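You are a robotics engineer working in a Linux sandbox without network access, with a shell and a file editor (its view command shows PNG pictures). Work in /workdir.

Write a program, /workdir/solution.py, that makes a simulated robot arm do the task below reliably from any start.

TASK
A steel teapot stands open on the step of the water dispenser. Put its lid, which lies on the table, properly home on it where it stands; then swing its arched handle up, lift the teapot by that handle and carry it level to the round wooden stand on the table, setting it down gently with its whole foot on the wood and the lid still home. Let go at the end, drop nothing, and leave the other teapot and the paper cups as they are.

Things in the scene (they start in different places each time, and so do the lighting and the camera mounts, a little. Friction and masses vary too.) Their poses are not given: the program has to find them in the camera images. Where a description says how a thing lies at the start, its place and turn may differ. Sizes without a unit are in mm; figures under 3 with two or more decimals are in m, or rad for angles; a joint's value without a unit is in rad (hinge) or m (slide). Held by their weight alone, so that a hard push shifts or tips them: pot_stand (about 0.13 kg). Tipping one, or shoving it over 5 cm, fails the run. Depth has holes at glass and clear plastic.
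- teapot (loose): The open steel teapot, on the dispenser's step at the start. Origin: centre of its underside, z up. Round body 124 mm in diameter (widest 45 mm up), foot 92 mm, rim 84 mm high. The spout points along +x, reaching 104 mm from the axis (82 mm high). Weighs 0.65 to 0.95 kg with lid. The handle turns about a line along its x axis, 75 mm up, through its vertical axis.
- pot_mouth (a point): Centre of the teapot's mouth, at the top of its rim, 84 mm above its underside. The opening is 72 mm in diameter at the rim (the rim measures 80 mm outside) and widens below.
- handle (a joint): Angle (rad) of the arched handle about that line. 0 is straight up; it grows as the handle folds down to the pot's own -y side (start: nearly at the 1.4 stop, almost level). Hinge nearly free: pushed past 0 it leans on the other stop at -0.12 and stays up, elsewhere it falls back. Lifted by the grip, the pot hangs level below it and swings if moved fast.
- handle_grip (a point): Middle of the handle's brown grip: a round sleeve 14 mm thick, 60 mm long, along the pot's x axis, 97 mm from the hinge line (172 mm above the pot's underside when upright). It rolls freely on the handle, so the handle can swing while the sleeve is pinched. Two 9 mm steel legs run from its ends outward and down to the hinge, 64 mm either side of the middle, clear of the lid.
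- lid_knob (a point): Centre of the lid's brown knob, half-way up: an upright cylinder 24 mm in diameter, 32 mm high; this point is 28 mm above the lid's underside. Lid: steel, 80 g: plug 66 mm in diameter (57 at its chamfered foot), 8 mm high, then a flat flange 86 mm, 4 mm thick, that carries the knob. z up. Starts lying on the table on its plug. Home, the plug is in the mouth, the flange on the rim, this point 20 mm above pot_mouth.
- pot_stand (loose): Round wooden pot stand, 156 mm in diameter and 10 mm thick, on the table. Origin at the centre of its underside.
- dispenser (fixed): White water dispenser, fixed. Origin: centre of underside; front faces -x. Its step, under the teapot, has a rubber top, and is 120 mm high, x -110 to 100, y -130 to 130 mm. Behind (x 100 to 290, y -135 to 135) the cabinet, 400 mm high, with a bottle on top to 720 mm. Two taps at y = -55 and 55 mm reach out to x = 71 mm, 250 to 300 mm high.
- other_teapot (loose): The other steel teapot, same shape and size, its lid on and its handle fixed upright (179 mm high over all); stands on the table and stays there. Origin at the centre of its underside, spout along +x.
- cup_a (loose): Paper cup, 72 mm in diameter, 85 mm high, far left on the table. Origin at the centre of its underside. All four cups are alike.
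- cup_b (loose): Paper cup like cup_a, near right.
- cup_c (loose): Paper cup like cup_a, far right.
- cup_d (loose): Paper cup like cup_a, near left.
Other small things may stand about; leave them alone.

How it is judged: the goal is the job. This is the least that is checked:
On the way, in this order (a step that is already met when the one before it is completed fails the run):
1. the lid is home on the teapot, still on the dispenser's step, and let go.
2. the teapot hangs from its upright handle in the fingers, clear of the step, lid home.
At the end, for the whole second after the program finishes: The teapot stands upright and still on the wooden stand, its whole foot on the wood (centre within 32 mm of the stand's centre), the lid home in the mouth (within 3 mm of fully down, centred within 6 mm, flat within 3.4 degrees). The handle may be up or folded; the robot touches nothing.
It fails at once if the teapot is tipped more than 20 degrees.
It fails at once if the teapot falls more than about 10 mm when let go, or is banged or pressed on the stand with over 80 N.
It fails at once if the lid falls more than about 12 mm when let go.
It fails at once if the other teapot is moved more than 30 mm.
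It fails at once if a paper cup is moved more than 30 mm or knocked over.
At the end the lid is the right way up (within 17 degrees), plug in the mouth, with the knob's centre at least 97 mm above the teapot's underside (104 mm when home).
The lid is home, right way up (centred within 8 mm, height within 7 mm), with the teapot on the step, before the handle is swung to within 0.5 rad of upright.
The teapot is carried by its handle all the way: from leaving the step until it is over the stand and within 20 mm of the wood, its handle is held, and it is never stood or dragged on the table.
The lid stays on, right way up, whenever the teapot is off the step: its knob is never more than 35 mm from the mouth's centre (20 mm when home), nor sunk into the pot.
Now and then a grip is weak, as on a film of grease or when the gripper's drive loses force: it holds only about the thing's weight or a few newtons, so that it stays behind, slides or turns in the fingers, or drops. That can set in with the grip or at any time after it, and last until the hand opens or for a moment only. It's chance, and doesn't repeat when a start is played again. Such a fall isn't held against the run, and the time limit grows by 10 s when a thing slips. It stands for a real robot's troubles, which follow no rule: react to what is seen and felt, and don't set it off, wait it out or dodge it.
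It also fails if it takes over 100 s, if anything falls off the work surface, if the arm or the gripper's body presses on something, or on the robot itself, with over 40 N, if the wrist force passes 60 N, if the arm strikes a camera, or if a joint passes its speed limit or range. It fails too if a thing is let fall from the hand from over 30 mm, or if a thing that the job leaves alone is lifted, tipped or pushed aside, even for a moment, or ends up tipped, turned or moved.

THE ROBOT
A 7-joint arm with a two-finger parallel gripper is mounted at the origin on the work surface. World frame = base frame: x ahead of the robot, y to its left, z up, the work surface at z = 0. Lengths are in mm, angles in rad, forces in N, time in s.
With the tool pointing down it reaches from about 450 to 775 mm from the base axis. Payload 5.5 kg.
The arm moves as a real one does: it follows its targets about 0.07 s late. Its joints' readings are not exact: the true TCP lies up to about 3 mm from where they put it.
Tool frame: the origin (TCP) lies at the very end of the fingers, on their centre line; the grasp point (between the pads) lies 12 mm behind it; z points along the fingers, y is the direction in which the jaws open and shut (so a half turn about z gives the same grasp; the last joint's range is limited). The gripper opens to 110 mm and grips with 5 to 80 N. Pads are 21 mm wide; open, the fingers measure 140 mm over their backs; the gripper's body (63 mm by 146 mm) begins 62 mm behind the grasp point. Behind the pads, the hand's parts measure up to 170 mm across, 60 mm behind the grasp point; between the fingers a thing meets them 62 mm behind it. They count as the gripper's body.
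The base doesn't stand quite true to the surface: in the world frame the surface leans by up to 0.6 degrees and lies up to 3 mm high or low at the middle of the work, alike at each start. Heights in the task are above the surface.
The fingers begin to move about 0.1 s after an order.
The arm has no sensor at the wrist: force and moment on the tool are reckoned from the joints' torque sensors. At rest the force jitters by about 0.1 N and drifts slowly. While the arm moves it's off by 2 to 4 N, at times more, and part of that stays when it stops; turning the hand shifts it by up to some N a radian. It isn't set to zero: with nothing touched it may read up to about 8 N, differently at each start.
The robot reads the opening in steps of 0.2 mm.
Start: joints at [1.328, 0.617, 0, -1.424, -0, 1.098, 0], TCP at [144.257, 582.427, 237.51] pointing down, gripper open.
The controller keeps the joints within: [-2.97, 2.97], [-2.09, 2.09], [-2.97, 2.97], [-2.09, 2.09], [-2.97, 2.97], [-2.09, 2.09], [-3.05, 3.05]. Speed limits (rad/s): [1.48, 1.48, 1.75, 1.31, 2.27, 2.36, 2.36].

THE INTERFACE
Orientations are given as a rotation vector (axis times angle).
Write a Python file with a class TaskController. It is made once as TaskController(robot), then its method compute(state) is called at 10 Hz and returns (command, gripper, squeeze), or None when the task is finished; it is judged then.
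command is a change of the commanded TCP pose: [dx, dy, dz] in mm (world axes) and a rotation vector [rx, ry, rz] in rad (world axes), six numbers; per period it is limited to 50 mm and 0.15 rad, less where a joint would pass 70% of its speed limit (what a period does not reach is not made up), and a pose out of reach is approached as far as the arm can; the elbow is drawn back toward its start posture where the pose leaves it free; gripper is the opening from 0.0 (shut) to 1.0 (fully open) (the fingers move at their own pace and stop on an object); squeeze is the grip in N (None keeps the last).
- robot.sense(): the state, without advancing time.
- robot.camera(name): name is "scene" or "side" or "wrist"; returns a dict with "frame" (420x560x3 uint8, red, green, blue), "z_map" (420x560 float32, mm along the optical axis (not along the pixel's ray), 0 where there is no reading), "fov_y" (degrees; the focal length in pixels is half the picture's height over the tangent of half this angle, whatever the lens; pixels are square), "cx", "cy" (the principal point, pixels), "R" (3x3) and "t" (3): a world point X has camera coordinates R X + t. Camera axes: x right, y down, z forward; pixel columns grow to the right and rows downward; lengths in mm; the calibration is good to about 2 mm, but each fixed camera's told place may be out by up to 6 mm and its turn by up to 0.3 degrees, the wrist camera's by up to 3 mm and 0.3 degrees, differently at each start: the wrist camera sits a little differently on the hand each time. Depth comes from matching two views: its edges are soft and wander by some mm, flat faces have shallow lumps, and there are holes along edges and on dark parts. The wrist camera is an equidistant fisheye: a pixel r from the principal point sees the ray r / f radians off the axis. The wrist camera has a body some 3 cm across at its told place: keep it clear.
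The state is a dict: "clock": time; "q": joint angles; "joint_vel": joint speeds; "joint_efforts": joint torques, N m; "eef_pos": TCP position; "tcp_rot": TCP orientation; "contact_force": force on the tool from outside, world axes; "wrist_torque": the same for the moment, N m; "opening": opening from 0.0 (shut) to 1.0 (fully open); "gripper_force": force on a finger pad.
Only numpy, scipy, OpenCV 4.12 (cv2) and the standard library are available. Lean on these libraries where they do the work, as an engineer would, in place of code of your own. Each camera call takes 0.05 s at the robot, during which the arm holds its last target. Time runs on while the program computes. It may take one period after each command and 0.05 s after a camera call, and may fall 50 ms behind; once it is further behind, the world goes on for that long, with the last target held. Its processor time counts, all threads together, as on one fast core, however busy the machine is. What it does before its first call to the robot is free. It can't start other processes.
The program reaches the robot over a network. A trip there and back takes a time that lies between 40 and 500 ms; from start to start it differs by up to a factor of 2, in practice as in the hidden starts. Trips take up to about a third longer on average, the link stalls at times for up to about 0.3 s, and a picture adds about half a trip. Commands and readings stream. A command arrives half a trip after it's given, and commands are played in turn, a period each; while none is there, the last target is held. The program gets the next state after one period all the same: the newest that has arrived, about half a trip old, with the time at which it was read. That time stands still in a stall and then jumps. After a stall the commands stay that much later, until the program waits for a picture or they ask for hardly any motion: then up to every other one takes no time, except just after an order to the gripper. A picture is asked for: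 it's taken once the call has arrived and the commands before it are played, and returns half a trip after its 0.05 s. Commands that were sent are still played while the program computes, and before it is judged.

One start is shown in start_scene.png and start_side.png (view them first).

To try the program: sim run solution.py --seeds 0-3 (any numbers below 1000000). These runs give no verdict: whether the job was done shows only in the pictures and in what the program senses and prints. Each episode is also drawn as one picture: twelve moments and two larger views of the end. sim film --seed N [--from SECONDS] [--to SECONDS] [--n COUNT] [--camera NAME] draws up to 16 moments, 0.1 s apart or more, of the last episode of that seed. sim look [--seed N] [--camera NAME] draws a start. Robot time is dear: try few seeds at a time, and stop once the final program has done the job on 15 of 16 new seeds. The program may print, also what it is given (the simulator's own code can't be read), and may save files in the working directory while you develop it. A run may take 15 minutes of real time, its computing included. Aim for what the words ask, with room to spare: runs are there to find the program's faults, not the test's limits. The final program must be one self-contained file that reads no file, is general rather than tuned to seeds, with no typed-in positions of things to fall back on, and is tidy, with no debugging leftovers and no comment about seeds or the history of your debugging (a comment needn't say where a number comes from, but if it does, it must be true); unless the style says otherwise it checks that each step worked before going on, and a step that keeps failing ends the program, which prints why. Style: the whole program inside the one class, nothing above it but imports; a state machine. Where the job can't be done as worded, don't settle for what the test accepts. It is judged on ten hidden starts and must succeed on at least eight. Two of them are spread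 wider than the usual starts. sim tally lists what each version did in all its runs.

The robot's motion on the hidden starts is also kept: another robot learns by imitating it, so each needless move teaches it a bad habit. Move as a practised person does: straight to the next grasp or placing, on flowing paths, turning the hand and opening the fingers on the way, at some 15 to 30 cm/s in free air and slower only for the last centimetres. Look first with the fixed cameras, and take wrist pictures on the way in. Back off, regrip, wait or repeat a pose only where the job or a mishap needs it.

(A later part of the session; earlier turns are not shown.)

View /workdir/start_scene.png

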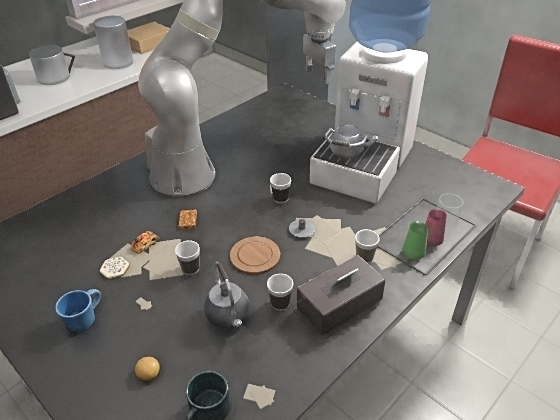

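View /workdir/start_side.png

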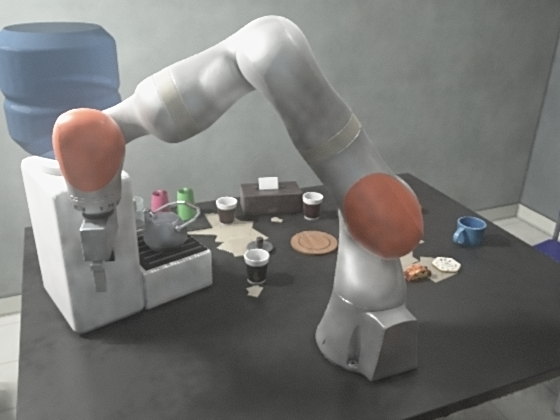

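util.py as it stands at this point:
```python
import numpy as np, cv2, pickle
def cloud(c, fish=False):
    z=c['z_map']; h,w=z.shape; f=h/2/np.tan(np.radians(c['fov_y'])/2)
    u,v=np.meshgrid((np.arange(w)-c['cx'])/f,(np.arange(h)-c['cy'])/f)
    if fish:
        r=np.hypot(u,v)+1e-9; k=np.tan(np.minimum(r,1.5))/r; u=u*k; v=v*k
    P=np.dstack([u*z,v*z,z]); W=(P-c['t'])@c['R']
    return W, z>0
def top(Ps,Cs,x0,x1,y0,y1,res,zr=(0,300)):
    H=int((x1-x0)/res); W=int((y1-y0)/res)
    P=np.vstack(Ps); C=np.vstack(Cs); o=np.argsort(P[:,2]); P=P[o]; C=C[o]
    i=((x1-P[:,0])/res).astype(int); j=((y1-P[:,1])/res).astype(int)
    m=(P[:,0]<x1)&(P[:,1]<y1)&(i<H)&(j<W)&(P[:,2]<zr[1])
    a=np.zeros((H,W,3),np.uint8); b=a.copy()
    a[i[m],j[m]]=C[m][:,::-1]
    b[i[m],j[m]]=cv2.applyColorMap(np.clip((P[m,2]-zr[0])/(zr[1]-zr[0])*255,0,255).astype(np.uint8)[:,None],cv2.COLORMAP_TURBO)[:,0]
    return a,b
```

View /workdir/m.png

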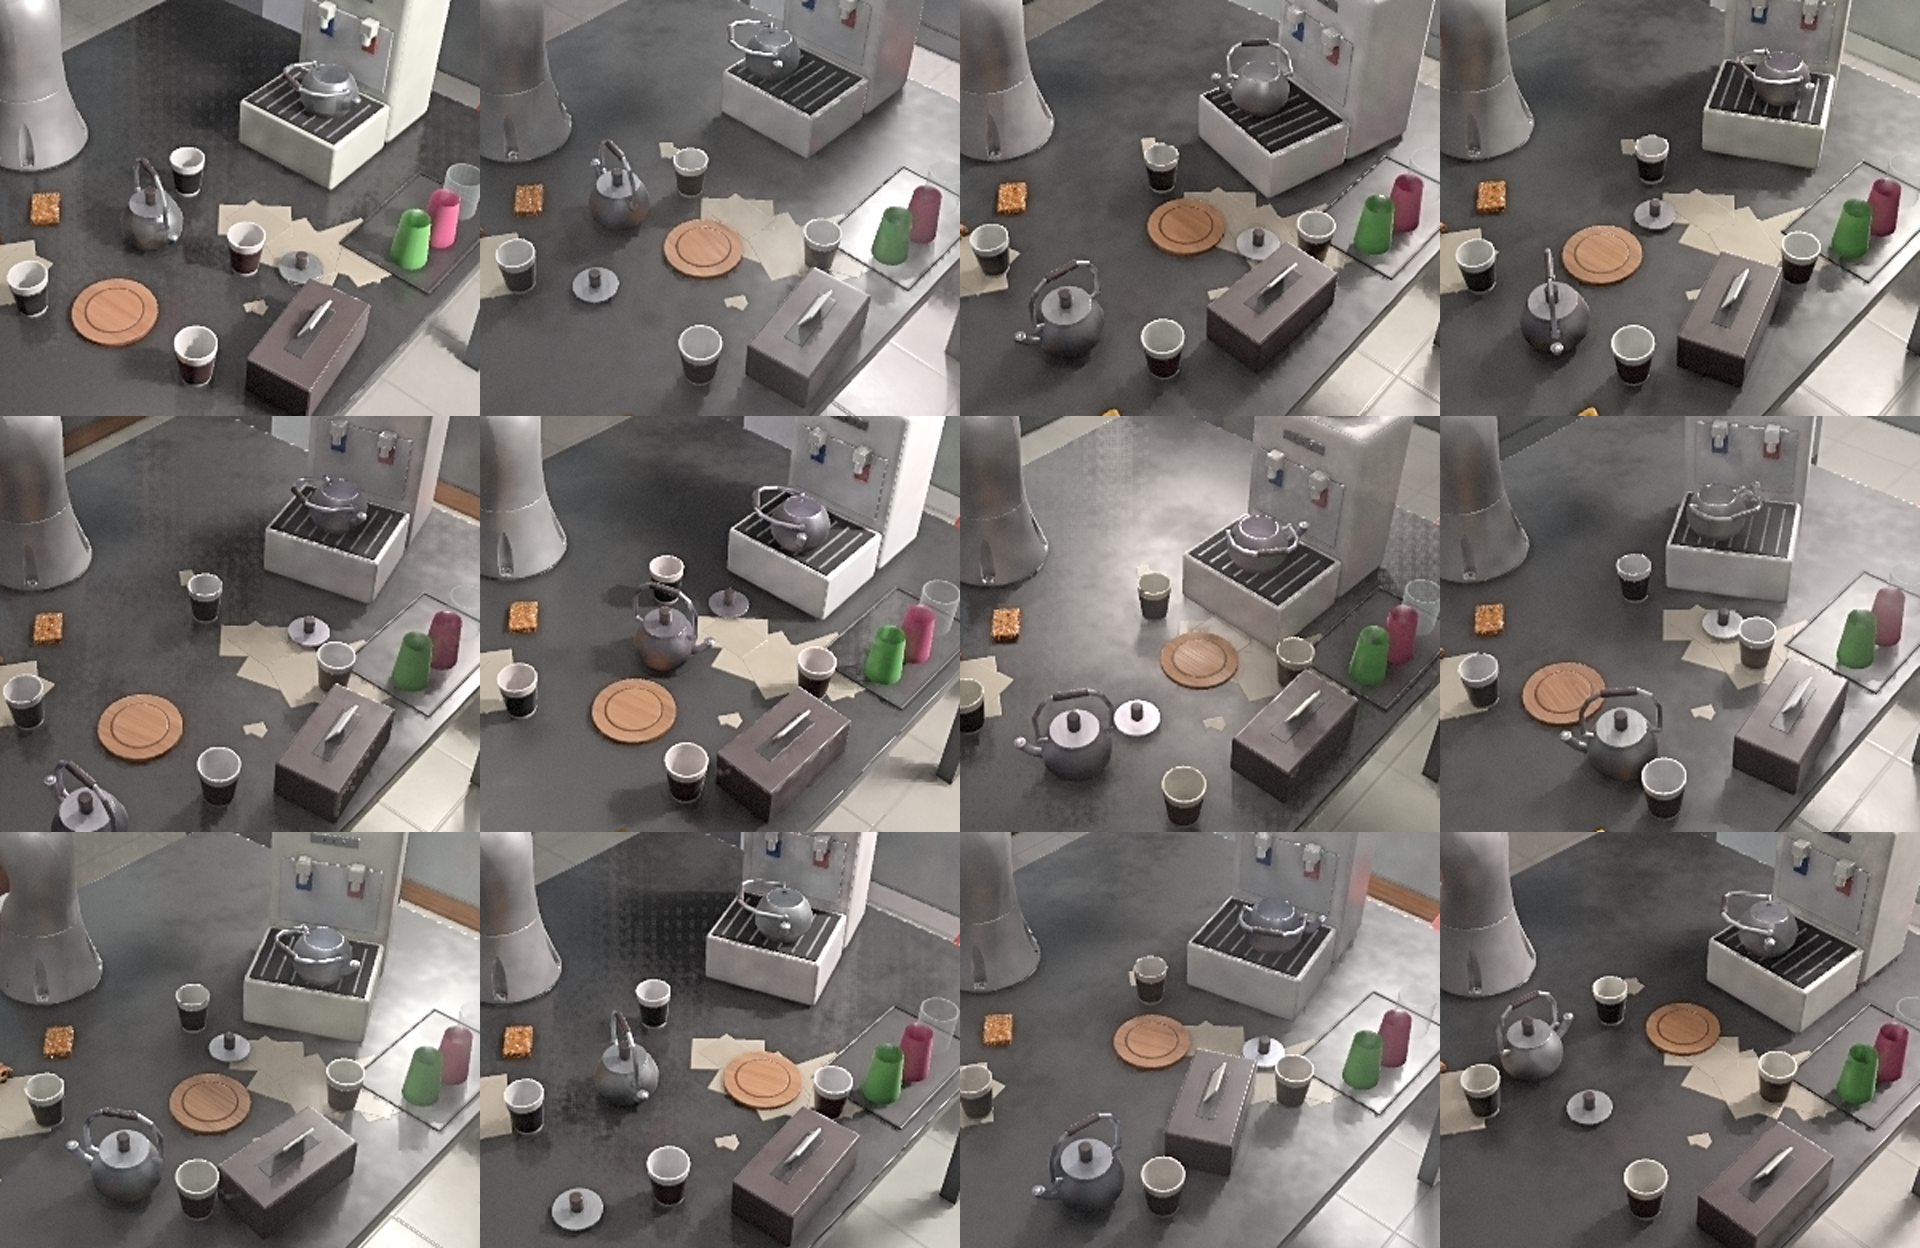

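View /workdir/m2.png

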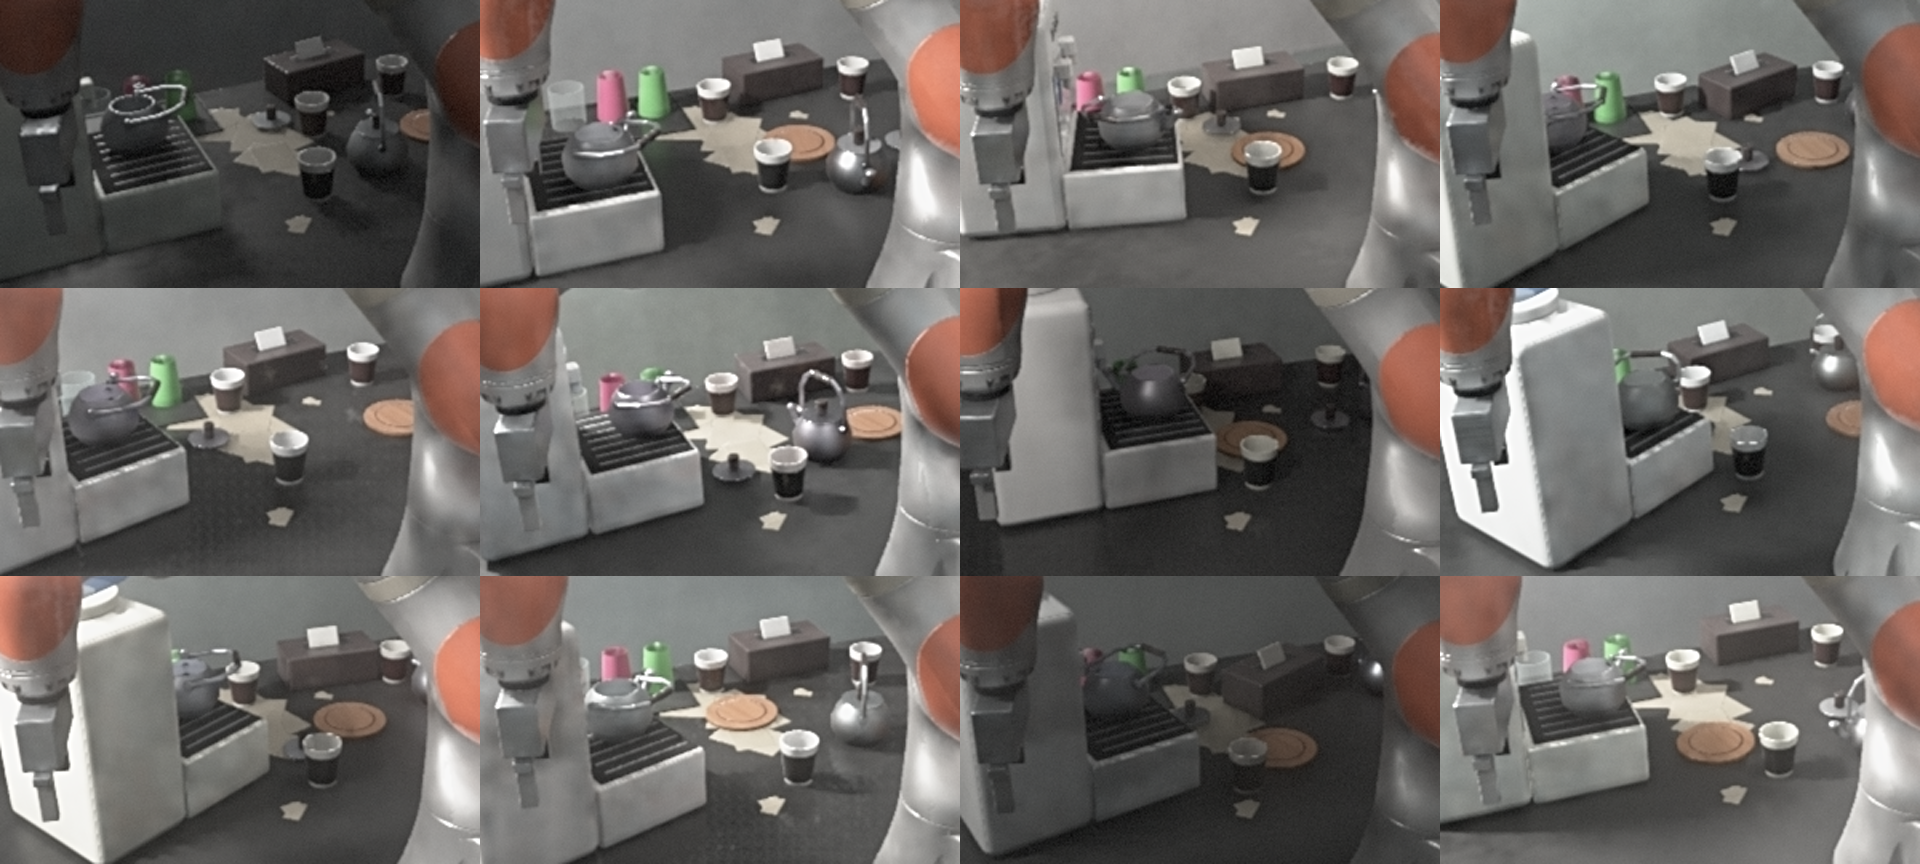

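```bash
cd /workdir; cat > a1.py <<'E'
from util import *
from scipy.optimize import least_squares
def plane(W,m):
    P=W[m]; P=P[(P[:,0]>150)&(P[:,0]<900)&(abs(P[:,1])<600)&(abs(P[:,2])<25)][::7]
    A=np.c_[P[:,:2],np.ones(len(P))]; k=np.ones(len(P),bool)
    for t in (8,5,3,3):
        c=np.linalg.lstsq(A[k],P[k,2],rcond=None)[0]; r=P[:,2]-A@c; k=abs(r)<t
    return c,r[k].std()
A=[]
for k in range(12):
    d=pickle.load(open(f'data/cap{k}.pkl','rb'))
    ims=[]
    for n in('scene','side'):
        W,m=cloud(d[n]); c,s=plane(W,m); print(k,n,np.round(c[:2]*57.3,2),round(c@[550,100,1],1),round(s,2))
        h=W[...,2]-W[...,:2]@c[:2]-c[2]
        im=cv2.applyColorMap(np.clip((h+10)/60*255,0,255).astype(np.uint8),cv2.COLORMAP_TURBO); im[~m]=0; ims.append(im)
    A.append(np.vstack([cv2.resize(ims[0][170:350,150:450],None,fx=1.6,fy=1.6,interpolation=0),cv2.resize(ims[1][190:290,130:430],None,fx=1.6,fy=1.6,interpolation=0)]))
cv2.imwrite('m.png',np.vstack([np.hstack(A[i:i+4]) for i in range(0,12,4)]))
E
python3 a1.py
```

View /workdir/m.png

```text
0 scene [0.18 0.28] -4.0 1.67
0 side [ 0.46 -0.08] -6.9 1.6
1 scene [-0.03  0.35] 11.9 1.65
1 side [0.44 0.2 ] -12.6 1.62
2 scene [0.21 0.48] 3.4 1.66
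2 side [0.54 0.15] 4.5 1.63
3 scene [ 0.35 -0.03] -2.6 1.66
3 side [ 0.47 -0.33] 1.5 1.64
4 scene [-0.02  0.16] 6.2 1.66
4 side [0.28 0.13] -10.5 1.66
5 scene [0.09 0.  ] 3.1 1.67
5 side [0.41 0.07] 5.1 1.67
6 scene [0.32 0.1 ] 2.4 1.65
6 side [0.35 0.03] 7.9 1.63
7 scene [0.02 0.18] 3.8 1.66
7 side [0.15 0.01] -1.8 1.65
8 scene [ 0.38 -0.04] -8.2 1.67
8 side [ 0.28 -0.24] 1.4 1.64
9 scene [0.22 0.4 ] 0.1 1.64
9 side [0.38 0.35] -9.5 1.66
10 scene [0.34 0.16] -2.5 1.66
10 side [0.45 0.2 ] -5.3 1.65
11 scene [0.01 0.08] -0.3 1.62
11 side [0.22 0.11] 2.1 1.61
```

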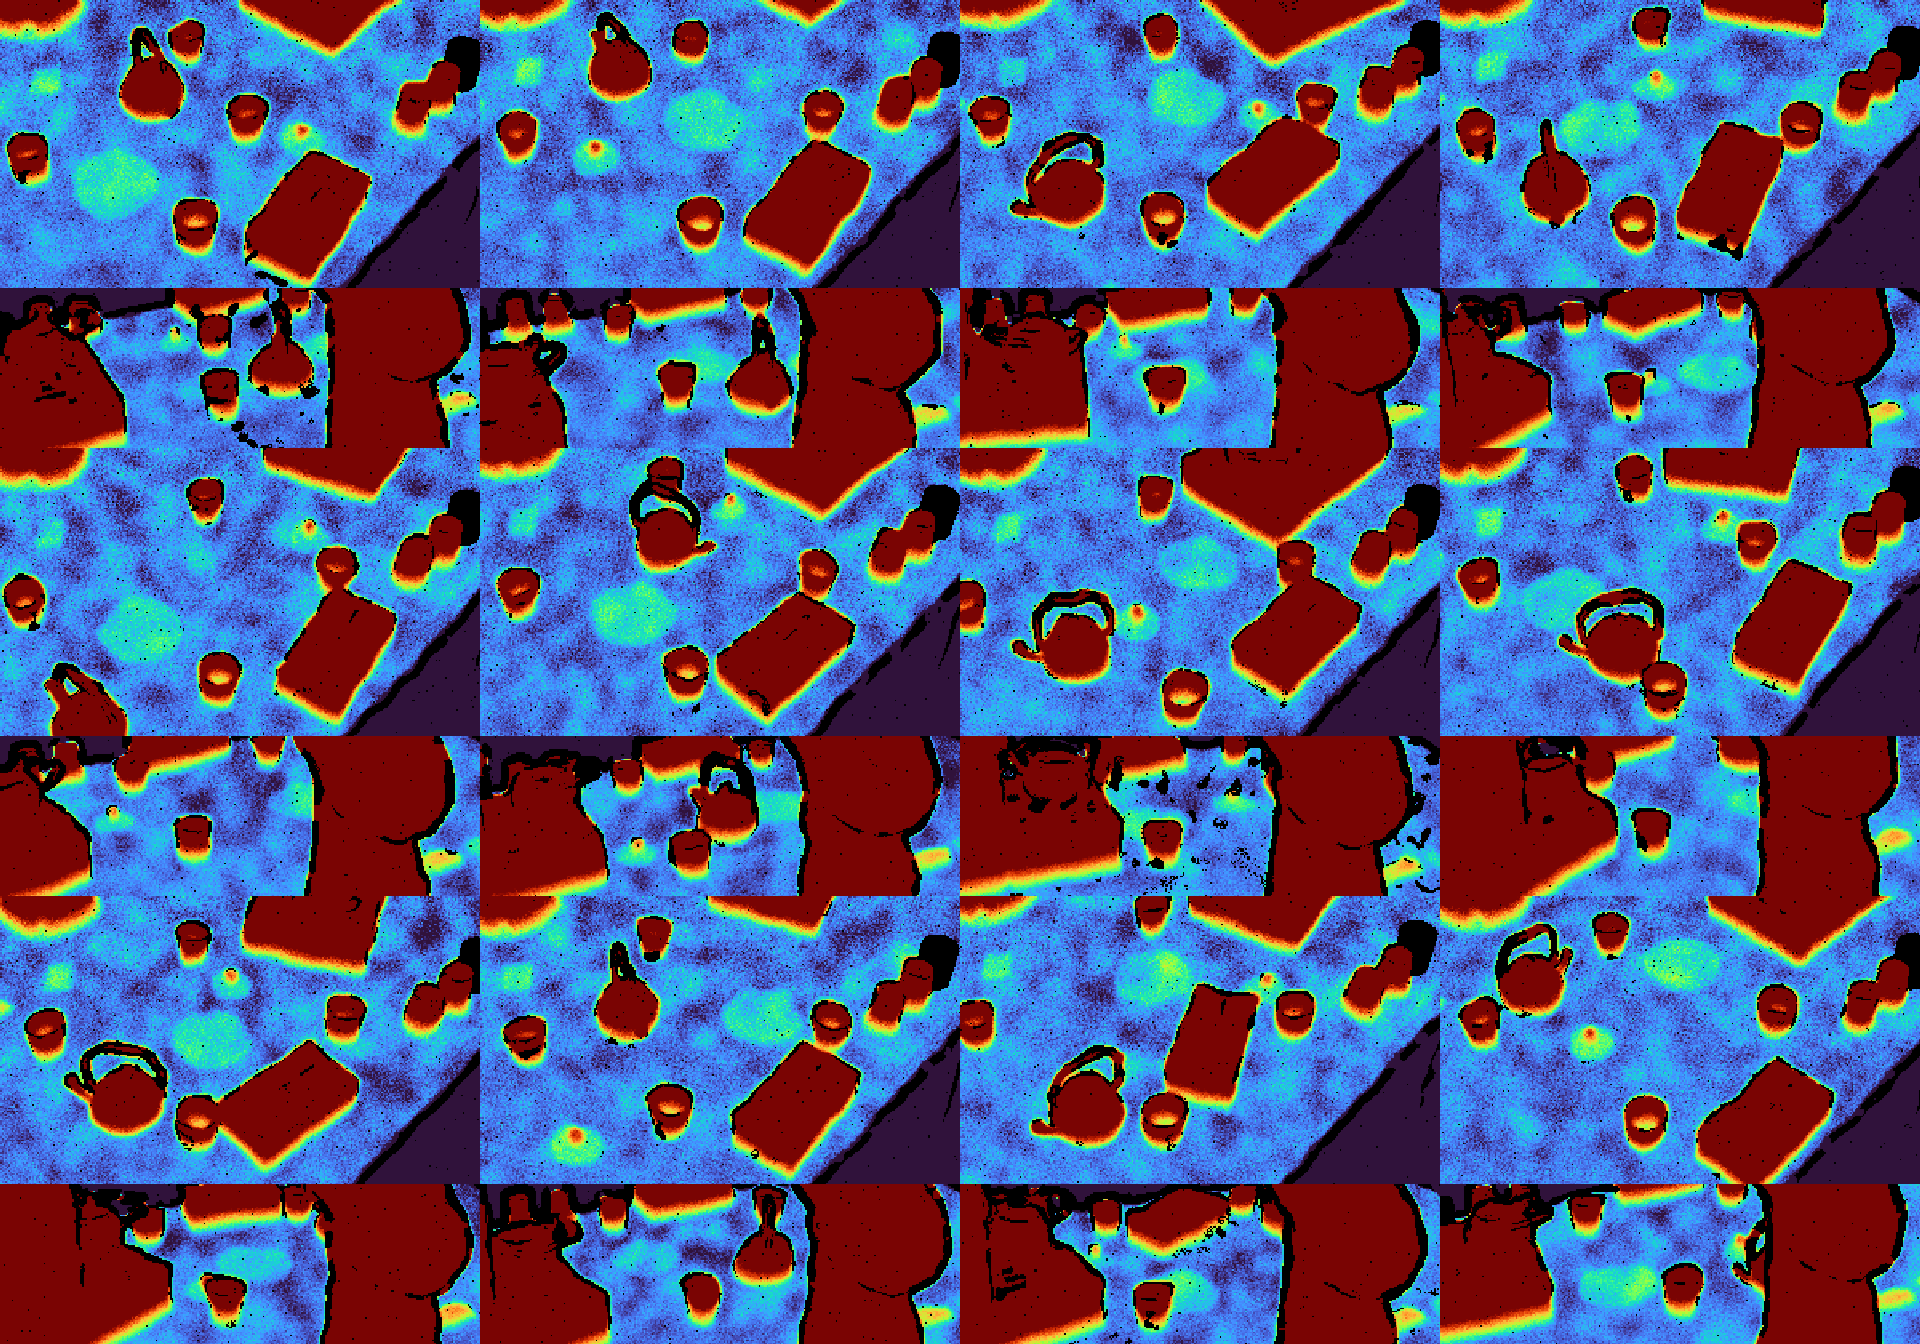

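```bash
cd /workdir; cat > fx.py <<'E'
import cv2
import numpy as np
from scipy import ndimage
from scipy.optimize import least_squares
from scipy.spatial.transform import Rotation

class P:
    LINKS = (360.0, 420.0, 400.0, 283.8)
    @staticmethod
    def rz(a):
        return Rotation.from_rotvec([0, 0, a]).as_matrix()

    def fk(self, q):
        """Shoulder, elbow, wrist and TCP; the tool's rotation; the Jacobian."""
        R, p = np.eye(3), np.zeros(3)
        axes, origins = [], []
        for i, (angle, step) in enumerate(zip(q, (0, 360.0, 0, 420.0, 0, 400.0, 0))):
            p = p + R[:, 2] * step
            k, sign = (2, 1) if i % 2 == 0 else (1, -1 if i == 3 else 1)
            axes.append(sign * R[:, k])
            origins.append(p)
            R = R @ cv2.Rodrigues(np.eye(3)[k] * sign * angle)[0]
        tcp = p + R[:, 2] * 283.8
        axes, origins = np.array(axes), np.array(origins)
        J = np.vstack([np.cross(axes, tcp - origins).T, axes.T])
        return np.array([origins[1], origins[3], origins[5], tcp]), R, J

    def fixed_view(self, c, q):
        z = c["z_map"]
        f = z.shape[0] / 2 / np.tan(np.radians(c["fov_y"]) / 2)
        u, v = np.meshgrid((np.arange(z.shape[1]) - c["cx"]) / f, (np.arange(z.shape[0]) - c["cy"]) / f)
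        eye = -c["R"].T @ c["t"]
        ray = np.dstack([u * z, v * z, z]) @ c["R"]
        pts = eye + ray
        r = np.hypot(pts[..., 0], pts[..., 1])
        ok = (z > 0) & (r < 1100) & (pts[..., 0] > 0)
        s = pts[ok & (np.abs(pts[..., 2]) < 30) & (r > 200)][::9]
        A = np.c_[s[:, :2], np.ones(len(s))]
        keep = np.abs(s[:, 2] - np.median(s[:, 2])) < 10
        for tol in (6, 4, 3):
            plane = np.linalg.lstsq(A[keep], s[keep, 2], rcond=None)[0]
            keep = np.abs(s[:, 2] - A @ plane) < tol
        level = pts[..., :2] @ plane[:2] + plane[2]
        pts = eye + ray * (eye[2] / (eye[2] - level))[..., None]
        ok &= pts[..., 2] > -15
        joints = np.vstack([np.zeros(3), self.fk(q)[0]])
        tall = ok.copy()
        s = pts[ok]
        free = np.ones(len(s), bool)
        for a, b, rad in zip(joints, joints[1:], (170, 130, 115, 100)):
            t = np.clip((s - a) @ (b - a) / ((b - a) @ (b - a)), 0, 1)
            free &= np.linalg.norm(s - a - t[:, None] * (b - a), axis=1) > rad
        ok[ok] = free
        return dict(pts=pts, ok=ok, rgb=c["frame"], f=f, cam=c, eye=eye)

    @staticmethod
    def box_distance(p, lo, hi):
        d = np.maximum(np.subtract(lo, p), np.subtract(p, hi))
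        return np.linalg.norm(np.maximum(d, 0), axis=-1) + np.minimum(d.max(axis=-1), 0)

    def find_dispenser(self, pts):
        def residual(x, s):
            p = (s - [x[0], x[1], 0]) @ self.rz(x[2])
            return np.minimum(self.box_distance(p, (-110, -130, -50), (110, 130, 120)),
                              self.box_distance(p, (100, -135, -50), (290, 135, 400)))
        top = pts[(pts[:, 2] > 310) & (pts[:, 2] < 410)]
        H, ex, ey = np.histogram2d(top[:, 0], top[:, 1], bins=(55, 110), range=((0, 1100), (-1100, 1100)))
        i, j = np.unravel_index(ndimage.uniform_filter(np.minimum(H, 5), 15).argmax(), H.shape)
        top = top[np.hypot(top[:, 0] - ex[i], top[:, 1] - ey[j]) < 240]
        mid = np.percentile(top[:, :2], [3, 97], axis=0).mean(axis=0)
        near = pts[(np.linalg.norm(pts[:, :2] - mid, axis=1) < 360) & (pts[:, 2] > 30) & (pts[:, 2] < 410)]
        s = near[::max(1, len(near) // 700)]
        starts = [np.r_[mid - 195 * np.array([np.cos(a), np.sin(a)]), a] for a in np.arange(24) * np.pi / 12]
        starts.sort(key=lambda x: np.minimum(np.abs(residual(x, s)), 30).sum())
        fits = [least_squares(residual, x, args=(s,), loss="cauchy", f_scale=5, x_scale=(1, 1, .005), max_nfev=20) for x in starts[:3]]
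        best = min(fits, key=lambda f: f.cost)
        return best.x, np.mean(np.abs(best.fun) < 8)
E
cat > a2.py <<'E'
from util import *
from fx import *
import time
p=P(); A=[];B=[]
for k in range(12):
    d=pickle.load(open(f'data/cap{k}.pkl','rb'))
    t=time.time()
    V=[p.fixed_view(d[n],d['st']['q']) for n in('scene','side')]
    t1=time.time()
    pts=np.vstack([v['pts'][v['ok']] for v in V]); C=np.vstack([v['rgb'][v['ok']] for v in V])
    x,s=p.find_dispenser(pts); print(k,x[:2].round(),round(np.degrees(x[2])),round(s,2),t1-t,time.time()-t1)
    L=(pts-[x[0],x[1],0])@p.rz(x[2])
    a,b=top([L],[C],-200,320,-200,200,4,(0,420)); A.append(cv2.resize(b,None,fx=3,fy=3,interpolation=0))
    if k in(1,2,6,3):
        im=cv2.resize(d['scene']['frame'][:,:,::-1],None,fx=3,fy=3); im2=cv2.resize(d['side']['frame'][:,:,::-1],None,fx=3,fy=3)
        for I,v in zip((im,im2),V):
          for z,r in((400,60),(450,100),(500,125),(600,125),(720,125)):
            for a in np.arange(0,6.3,.1):
                w=p.rz(x[2])@[195+r*np.cos(a),r*np.sin(a),z]+[x[0],x[1],0]; c=v['cam']; w=c['R']@w+c['t']
                cv2.circle(I,(int(3*(w[0]/w[2]*v['f']+c['cx'])+1),int(3*(w[1]/w[2]*v['f']+c['cy'])+1)),1,(0,0,255),-1)
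        B.append(np.vstack([im[:400,950:1400],im2[:600,:450]]))
print(p.fk(d['st']['q'])[:2],d['st']['eef_pos'])
cv2.imwrite('m.png',np.vstack([np.hstack(A[i:i+6]) for i in range(0,12,6)]));cv2.imwrite('m2.png',np.hstack(B))
E
python3 a2.py
```

View /workdir/m.png

View /workdir/m2.png

```text
0 [475. 413.] 90 0.78 0.15555286407470703 0.07230687141418457
1 [412. 491.] 89 0.82 0.14495086669921875 0.05314230918884277
2 [516. 360.] 76 0.59 0.11269593238830566 0.11912059783935547
3 [499. 435.] 117 0.82 0.12464165687561035 0.07922124862670898
4 [497. 457.] 104 0.8 0.14986944198608398 0.09407591819763184
5 [532. 388.] 92 0.77 0.15277791023254395 0.08133959770202637
6 [552. 285.] 89 0.7 0.1354362964630127 0.11110949516296387
7 [549. 553.] 210 0.5 0.13519716262817383 0.08636188507080078
8 [510. 314.] 116 0.73 0.14175200462341309 0.08366227149963379
9 [424. 441.] 109 0.84 0.1303882598876953 0.06334877014160156
10 [496. 376.] 102 0.79 0.12348532676696777 0.06345939636230469
11 [544. 408.] 88 0.68 0.1490039825439453 0.0708928108215332
(array([[  0.        ,   0.        , 360.        ],
       [ 58.44632743, 235.98114163, 702.48639039],
       [144.14563159, 581.9867599 , 521.00432132],
       [144.25269839, 582.41932147, 237.20467117]]), array([[-2.40416114e-01, -9.70669846e-01,  3.77261474e-04],
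       [-9.70668649e-01,  2.40416410e-01,  1.52417747e-03],
       [-1.57017296e-03,  2.40938601e-07, -9.99998767e-01]])) [144.25258521 582.41886421 237.5046708 ]
```

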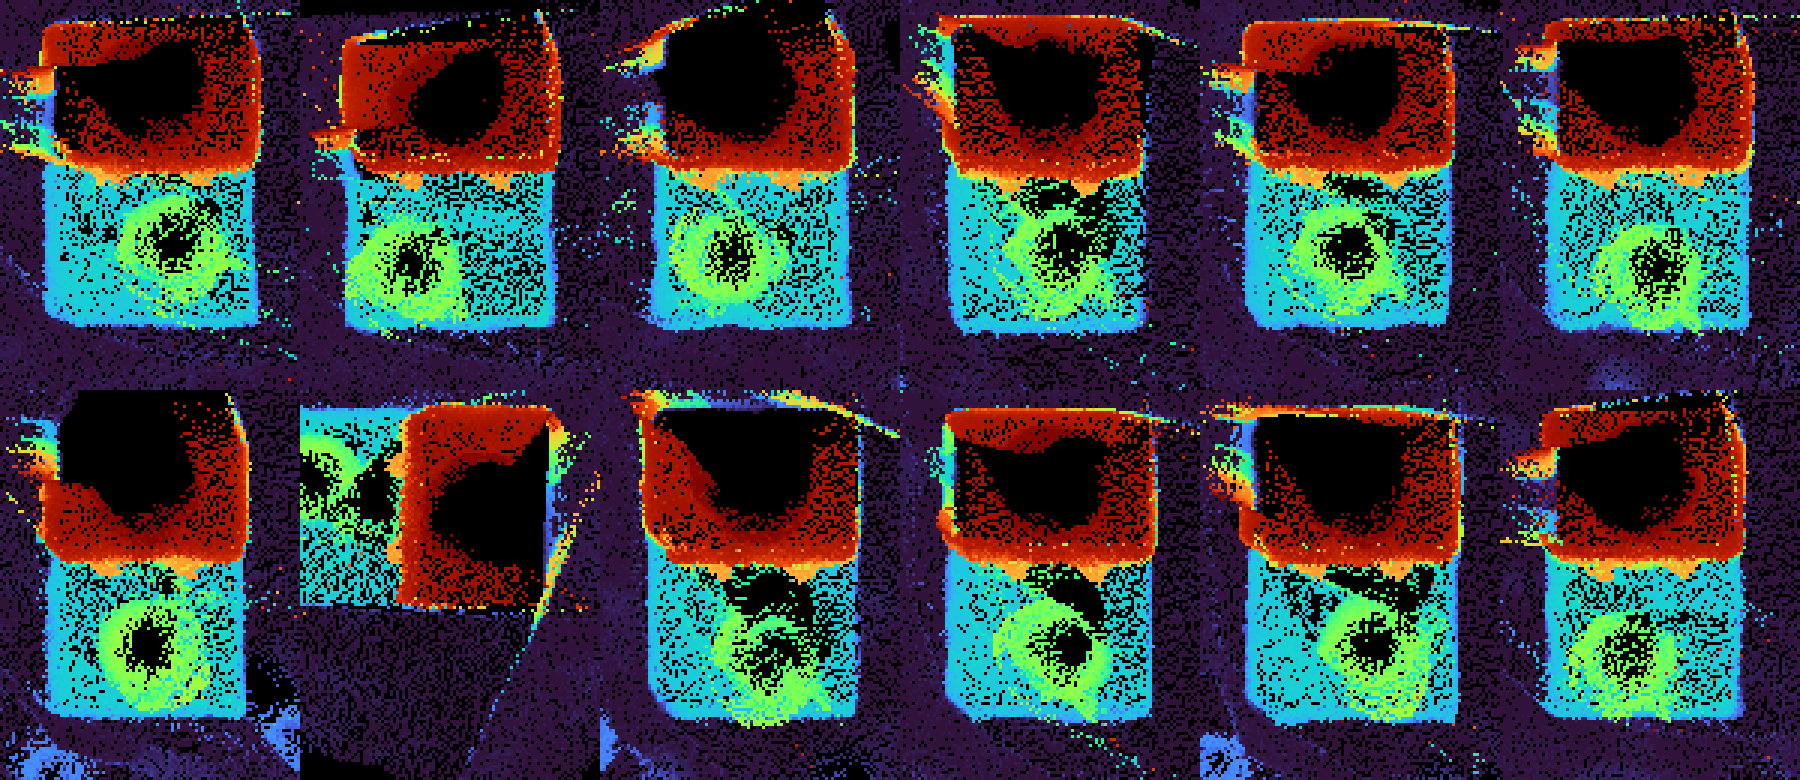

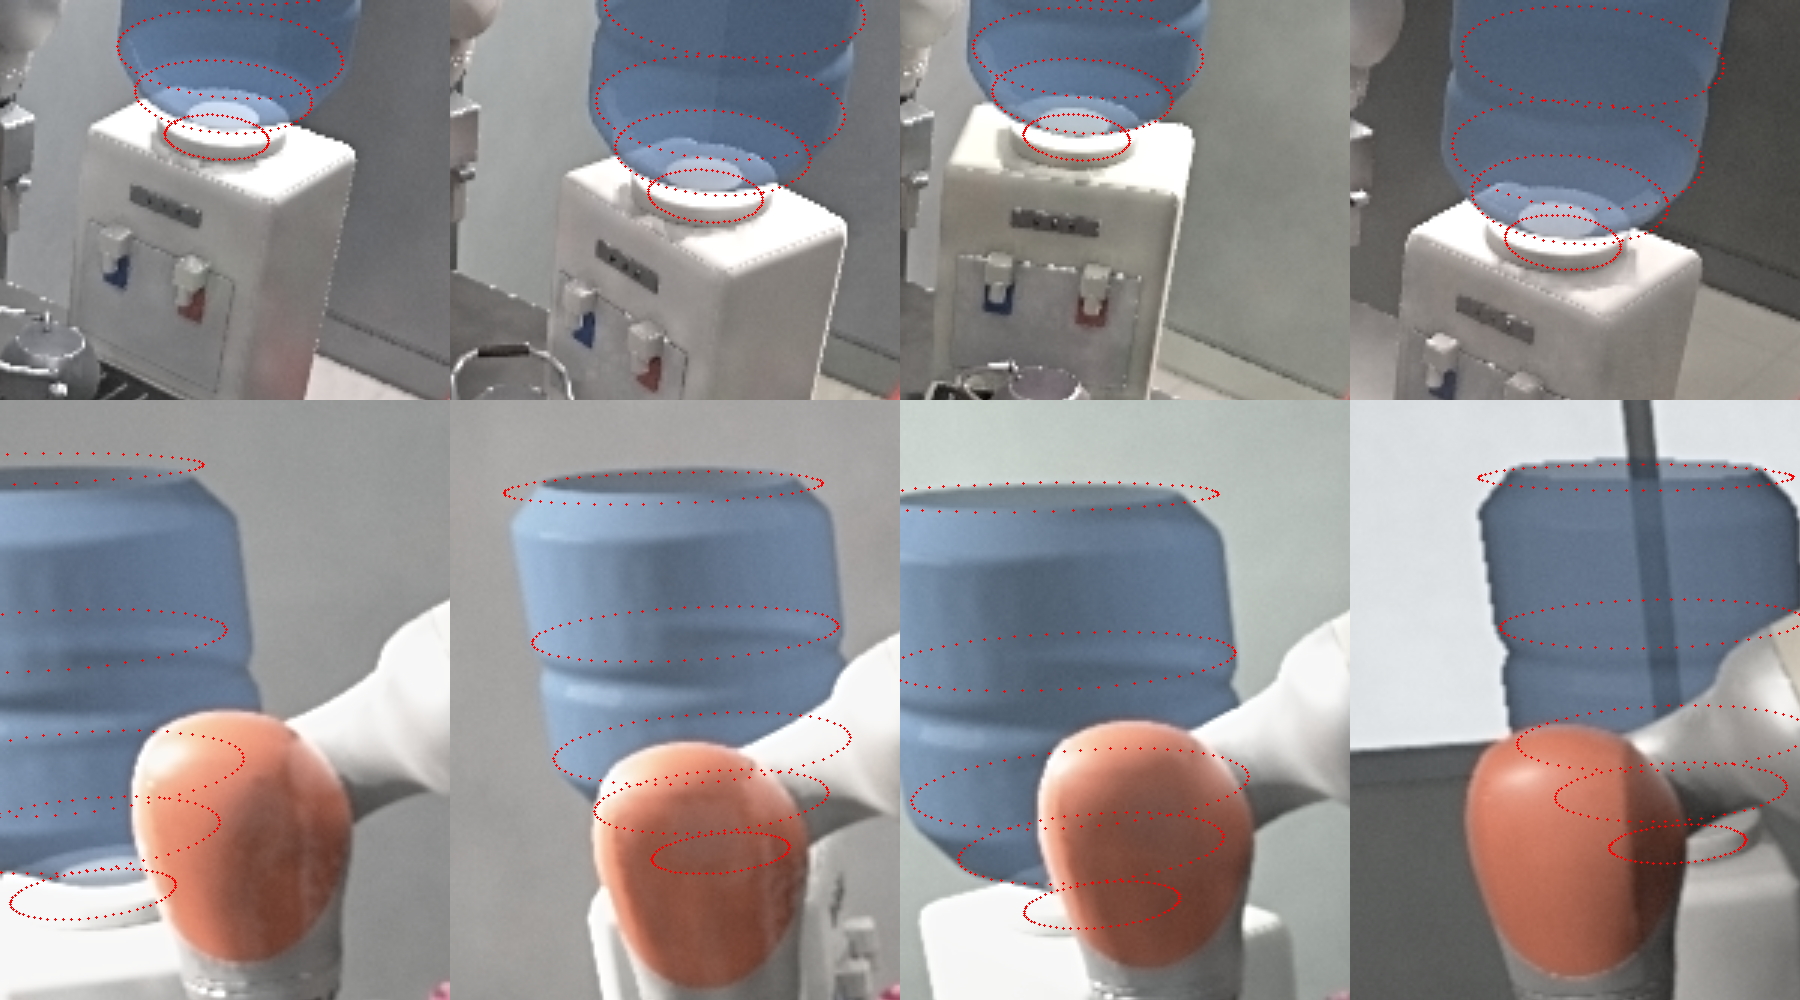

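```bash
cd /workdir; python3 - <<'E'
s=open('fx.py').read()
s=s.replace('''        starts.sort(key=lambda x: np.minimum(np.abs(residual(x, s)), 30).sum())
''','''        misfit = np.array([np.minimum(np.abs(residual(x, s)), 40).sum() for x in starts])
        starts = [starts[6 * k + i] for k, i in enumerate(misfit.reshape(4, 6).argmin(axis=1))]
''').replace("starts[:3]","starts").replace("283.8","283.5")
s+='''
    @staticmethod
    def project(view, pts):
        c = view["cam"]
        p = pts @ c["R"].T + c["t"]
        if view.get("fish"):
            r = np.maximum(np.hypot(p[..., 0], p[..., 1]), 1e-9)
            k = np.arctan2(r, p[..., 2]) / r
        else:
            k = 1 / p[..., 2]
        return p[..., :2] * (view["f"] * k)[..., None] + (c["cx"], c["cy"])

    def sample(self, view, image, pts):
        uv = self.project(view, pts).astype(np.float32).reshape(-1, pts.shape[-2], 2)
        out = cv2.remap(image, uv, None, cv2.INTER_LINEAR, borderMode=cv2.BORDER_CONSTANT, borderValue=(np.nan,) * 3)
        return out.reshape(pts.shape[:-1] + image.shape[2:])

    @staticmethod
    def ring(radius, z=0.0, n=36):
        a = np.arange(n) * 2 * np.pi / n
        return np.c_[radius * np.cos(a), radius * np.sin(a), np.full(n, z)]

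    def lid_candidates(self, view):
        pts, ok = view["pts"], view["ok"]
        h = np.where(ok, pts[..., 2], 0).astype(np.float32)
        w = cv2.GaussianBlur(ok.astype(np.float32), (0, 0), 1)
        smooth = cv2.GaussianBlur(h, (0, 0), 1) / np.maximum(w, 1e-3)
        peaks = ok & (smooth == cv2.dilate(smooth, np.ones((5, 5)))) & (smooth > 22) & (smooth < 65)
        smooth[w < 0.4] = np.nan
        sat = cv2.cvtColor(view["rgb"], cv2.COLOR_RGB2HSV)[..., 1].astype(np.float32)
        found = []
        for i, j in zip(*np.nonzero(peaks)):
            ray = pts[i, j] - view["eye"]
            foot = (view["eye"] + ray * (38 - view["eye"][2]) / ray[2]) * (1, 1, 0)
            flange = foot + self.ring(30, 12)
            top = self.sample(view, smooth, flange)
            around = self.sample(view, smooth, foot + self.ring(62))
            seen = top < 28
            if seen.mean() < 0.35 or np.mean(around < 8) < 0.3:
                continue
            cost = (abs(smooth[i, j] - 40) / 10 + abs(np.median(top[seen]) - 12) / 5
                    + np.median(self.sample(view, sat, flange)[seen]) / 50
                    + 2 * (1 - seen.mean()) + 1 - np.mean(around < 8))
            found.append((cost, foot))
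        return sorted(found, key=lambda f: f[0])

    def find_stand(self, view):
        hsv = cv2.cvtColor(view["rgb"], cv2.COLOR_RGB2HSV)
        h = view["pts"][..., 2]
        low = view["ok"] & (h < 22)
        wood = low & (hsv[..., 0] > 3) & (hsv[..., 0] < 20) & (hsv[..., 1] > 70)
        vote = np.where(wood, 1, np.where(low, -1, 0)).astype(np.float32)
        x, y = np.mgrid[0:1000:3, -800:800:3]
        plan = np.nan_to_num(self.sample(view, vote, np.dstack([x, y, np.full(x.shape, 10)])))
        r = np.hypot(*np.mgrid[-90:91:3, -90:91:3])
        kernel = np.where(r <= 78, 1, np.where(r <= 90, -0.5, 0)).astype(np.float32) / np.sum(r <= 78)
        score = cv2.filter2D(plan, -1, kernel)
        k = score.argmax()
        return score.flat[k], np.array([x.flat[k], y.flat[k], 10.0])

    def rough_pot(self, view, disp):
        p = (view["pts"][view["ok"]] - [disp[0], disp[1], 0]) @ self.rz(disp[2])
        p = p[(p[:, 0] > -170) & (p[:, 0] < 70) & (np.abs(p[:, 1]) < 170) & (p[:, 2] > 140) & (p[:, 2] < 200)]
        radius = np.interp(p[:, 2] - 120, (0, 20, 45, 65, 84), (46, 57, 62, 57, 40))
        fits = [least_squares(lambda c: np.linalg.norm(p[:, :2] - c, axis=1) - radius, np.median(p[:, :2], axis=0) + d, loss="cauchy", f_scale=4) for d in ((0,0),(20,20))]
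        f=min(fits,key=lambda f:f.cost)
        return f.x, self.rz(disp[2]) @ np.r_[f.x, 120] + [disp[0], disp[1], 0]
'''
open('fx.py','w').write(s)
E
cat > a2.py <<'E'
from util import *
from fx import *
import time
p=P(); A=[];B=[]
for k in range(12):
    d=pickle.load(open(f'data/cap{k}.pkl','rb'))
    V=[p.fixed_view(d[n],d['st']['q']) for n in('scene','side')]
    v=V[0]
    x,s=p.find_dispenser(v['pts'][v['ok']]); print(k,x[:2].round(),round(np.degrees(x[2])),round(s,2),[a.round() for a in p.rough_pot(v,x)])
    for v in V:
        t=time.time()
        print('   ',[(round(float(c),1),f[:2].round().tolist()) for c,f in p.lid_candidates(v)[:3]],p.find_stand(v),round(time.time()-t,2))
E
python3 a2.py
```

```text
0 [480. 413.] 90 0.8 [array([ -1., -37.]), array([517., 412., 120.])]
    [(1.1, [708.0, 78.0]), (3.1, [598.0, -587.0]), (3.1, [598.0, -564.0])] (np.float32(1.0147172), array([ 534., -242.,   10.])) 0.05
    [(1.5, [693.0, 79.0]), (4.2, [180.0, -293.0]), (5.8, [320.0, -624.0])] (np.float32(0.13417996), array([ 486., -224.,   10.])) 0.04
1 [415. 492.] 89 0.8 [array([-36.,  51.]), array([363., 456., 120.])]
    [(1.1, [477.0, -198.0]), (3.7, [589.0, -555.0]), (4.0, [591.0, -577.0])] (np.float32(1.0183787), array([564.,   7.,  10.])) 0.04
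    [(5.0, [158.0, -288.0]), (5.5, [172.0, -270.0])] (np.float32(0.6424987), array([528.,  22.,  10.])) 0.04
2 [511. 359.] 76 0.78 [array([-21.,  29.]), array([478., 346., 120.])]
    [(1.6, [679.0, 92.0]), (3.7, [593.0, -569.0]), (3.8, [599.0, -564.0])] (np.float32(1.005377), array([546.,  37.,  10.])) 0.03
    [(1.7, [688.0, 103.0]), (4.5, [193.0, -285.0]), (6.7, [363.0, -674.0])] (np.float32(0.46526825), array([540.,  49.,  10.])) 0.03
3 [488. 422.] 117 0.71 [array([-18., -30.]), array([523., 419., 120.])]
    [(0.8, [507.0, 42.0]), (4.2, [228.0, -317.0]), (4.7, [601.0, -578.0])] (np.float32(1.0373702), array([ 507., -113.,   10.])) 0.03
    [(2.5, [502.0, 51.0]), (3.9, [194.0, -309.0])] (np.float32(0.6864122), array([486., -95.,  10.])) 0.02
4 [495. 458.] 104 0.76 [array([-17.,  -3.]), array([502., 442., 120.])]
    [(1.5, [607.0, 221.0]), (2.7, [585.0, -572.0]), (3.9, [208.0, -296.0])] (np.float32(1.0049256), array([ 543., -200.,   10.])) 0.03
    [(1.7, [598.0, 224.0]), (4.1, [177.0, -275.0]), (6.8, [312.0, -627.0])] (np.float32(0.6243782), array([ 513., -170.,   10.])) 0.03
5 [527. 388.] 92 0.8 [array([-51.,  -8.]), array([537., 337., 120.])]
    [(0.7, [494.0, 182.0]), (3.2, [592.0, -572.0]), (4.1, [602.0, -570.0])] (np.float32(1.0209914), array([ 561., -173.,   10.])) 0.03
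    [(1.2, [491.0, 189.0]), (5.0, [185.0, -289.0])] (np.float32(0.58980507), array([ 531., -158.,   10.])) 0.03
6 [542. 285.] 89 0.76 [array([-26.,  -4.]), array([546., 259., 120.])]
    [(1.3, [591.0, -142.0]), (3.6, [594.0, -583.0]), (4.1, [726.0, -519.0])] (np.float32(0.79325396), array([579.,  49.,  10.])) 0.03
    [(nan, [608.0, -146.0]), (4.2, [197.0, -314.0])] (np.float32(0.50432754), array([582.,  58.,  10.])) 0.02
7 [477. 335.] 118 0.77 [array([-37.,  31.]), array([467., 287., 120.])]
    [(1.1, [583.0, 162.0]), (3.7, [603.0, -561.0]), (3.7, [581.0, -561.0])] (np.float32(0.91993314), array([ 474., -188.,   10.])) 0.03
    [(3.3, [193.0, -296.0])] (np.float32(0.21256165), array([ 453., -176.,   10.])) 0.03
8 [520. 317.] 117 0.72 [array([-44., -23.]), array([560., 287., 120.])]
    [(1.2, [503.0, 74.0]), (3.0, [599.0, -570.0]), (3.6, [603.0, -581.0])] (np.float32(1.0090153), array([579., -65.,  10.])) 0.03
    [(4.8, [186.0, -298.0])] (np.float32(0.8019153), array([540., -47.,  10.])) 0.03
9 [424. 441.] 108 0.78 [array([-32., -20.]), array([453., 417., 120.])]
    [(0.9, [611.0, -337.0]), (3.4, [601.0, -571.0]), (4.1, [585.0, -559.0])] (np.float32(1.0585622), array([651., 115.,  10.])) 0.04
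    [(4.6, [162.0, -266.0]), (5.3, [171.0, -259.0])] (np.float32(0.8844007), array([615., 139.,  10.])) 0.03
10 [506. 376.] 103 0.77 [array([-24., -30.]), array([541., 360., 120.])]
    [(1.5, [669.0, 180.0]), (2.4, [593.0, -577.0]), (3.5, [611.0, -554.0])] (np.float32(1.0194744), array([483.,  46.,  10.])) 0.03
    [(3.4, [643.0, 183.0]), (5.4, [181.0, -272.0]), (5.4, [347.0, -576.0])] (np.float32(0.5351015), array([444.,  67.,  10.])) 0.03
11 [530. 408.] 89 0.81 [array([-46.,  26.]), array([503., 362., 120.])]
    [(1.2, [499.0, -144.0]), (4.0, [587.0, -586.0]), (4.6, [747.0, -565.0])] (np.float32(0.9834325), array([480., 136.,  10.])) 0.03
    [(3.6, [186.0, -293.0]), (5.3, [188.0, -273.0])] (np.float32(1.0261904), array([474., 157.,  10.])) 0.03
```

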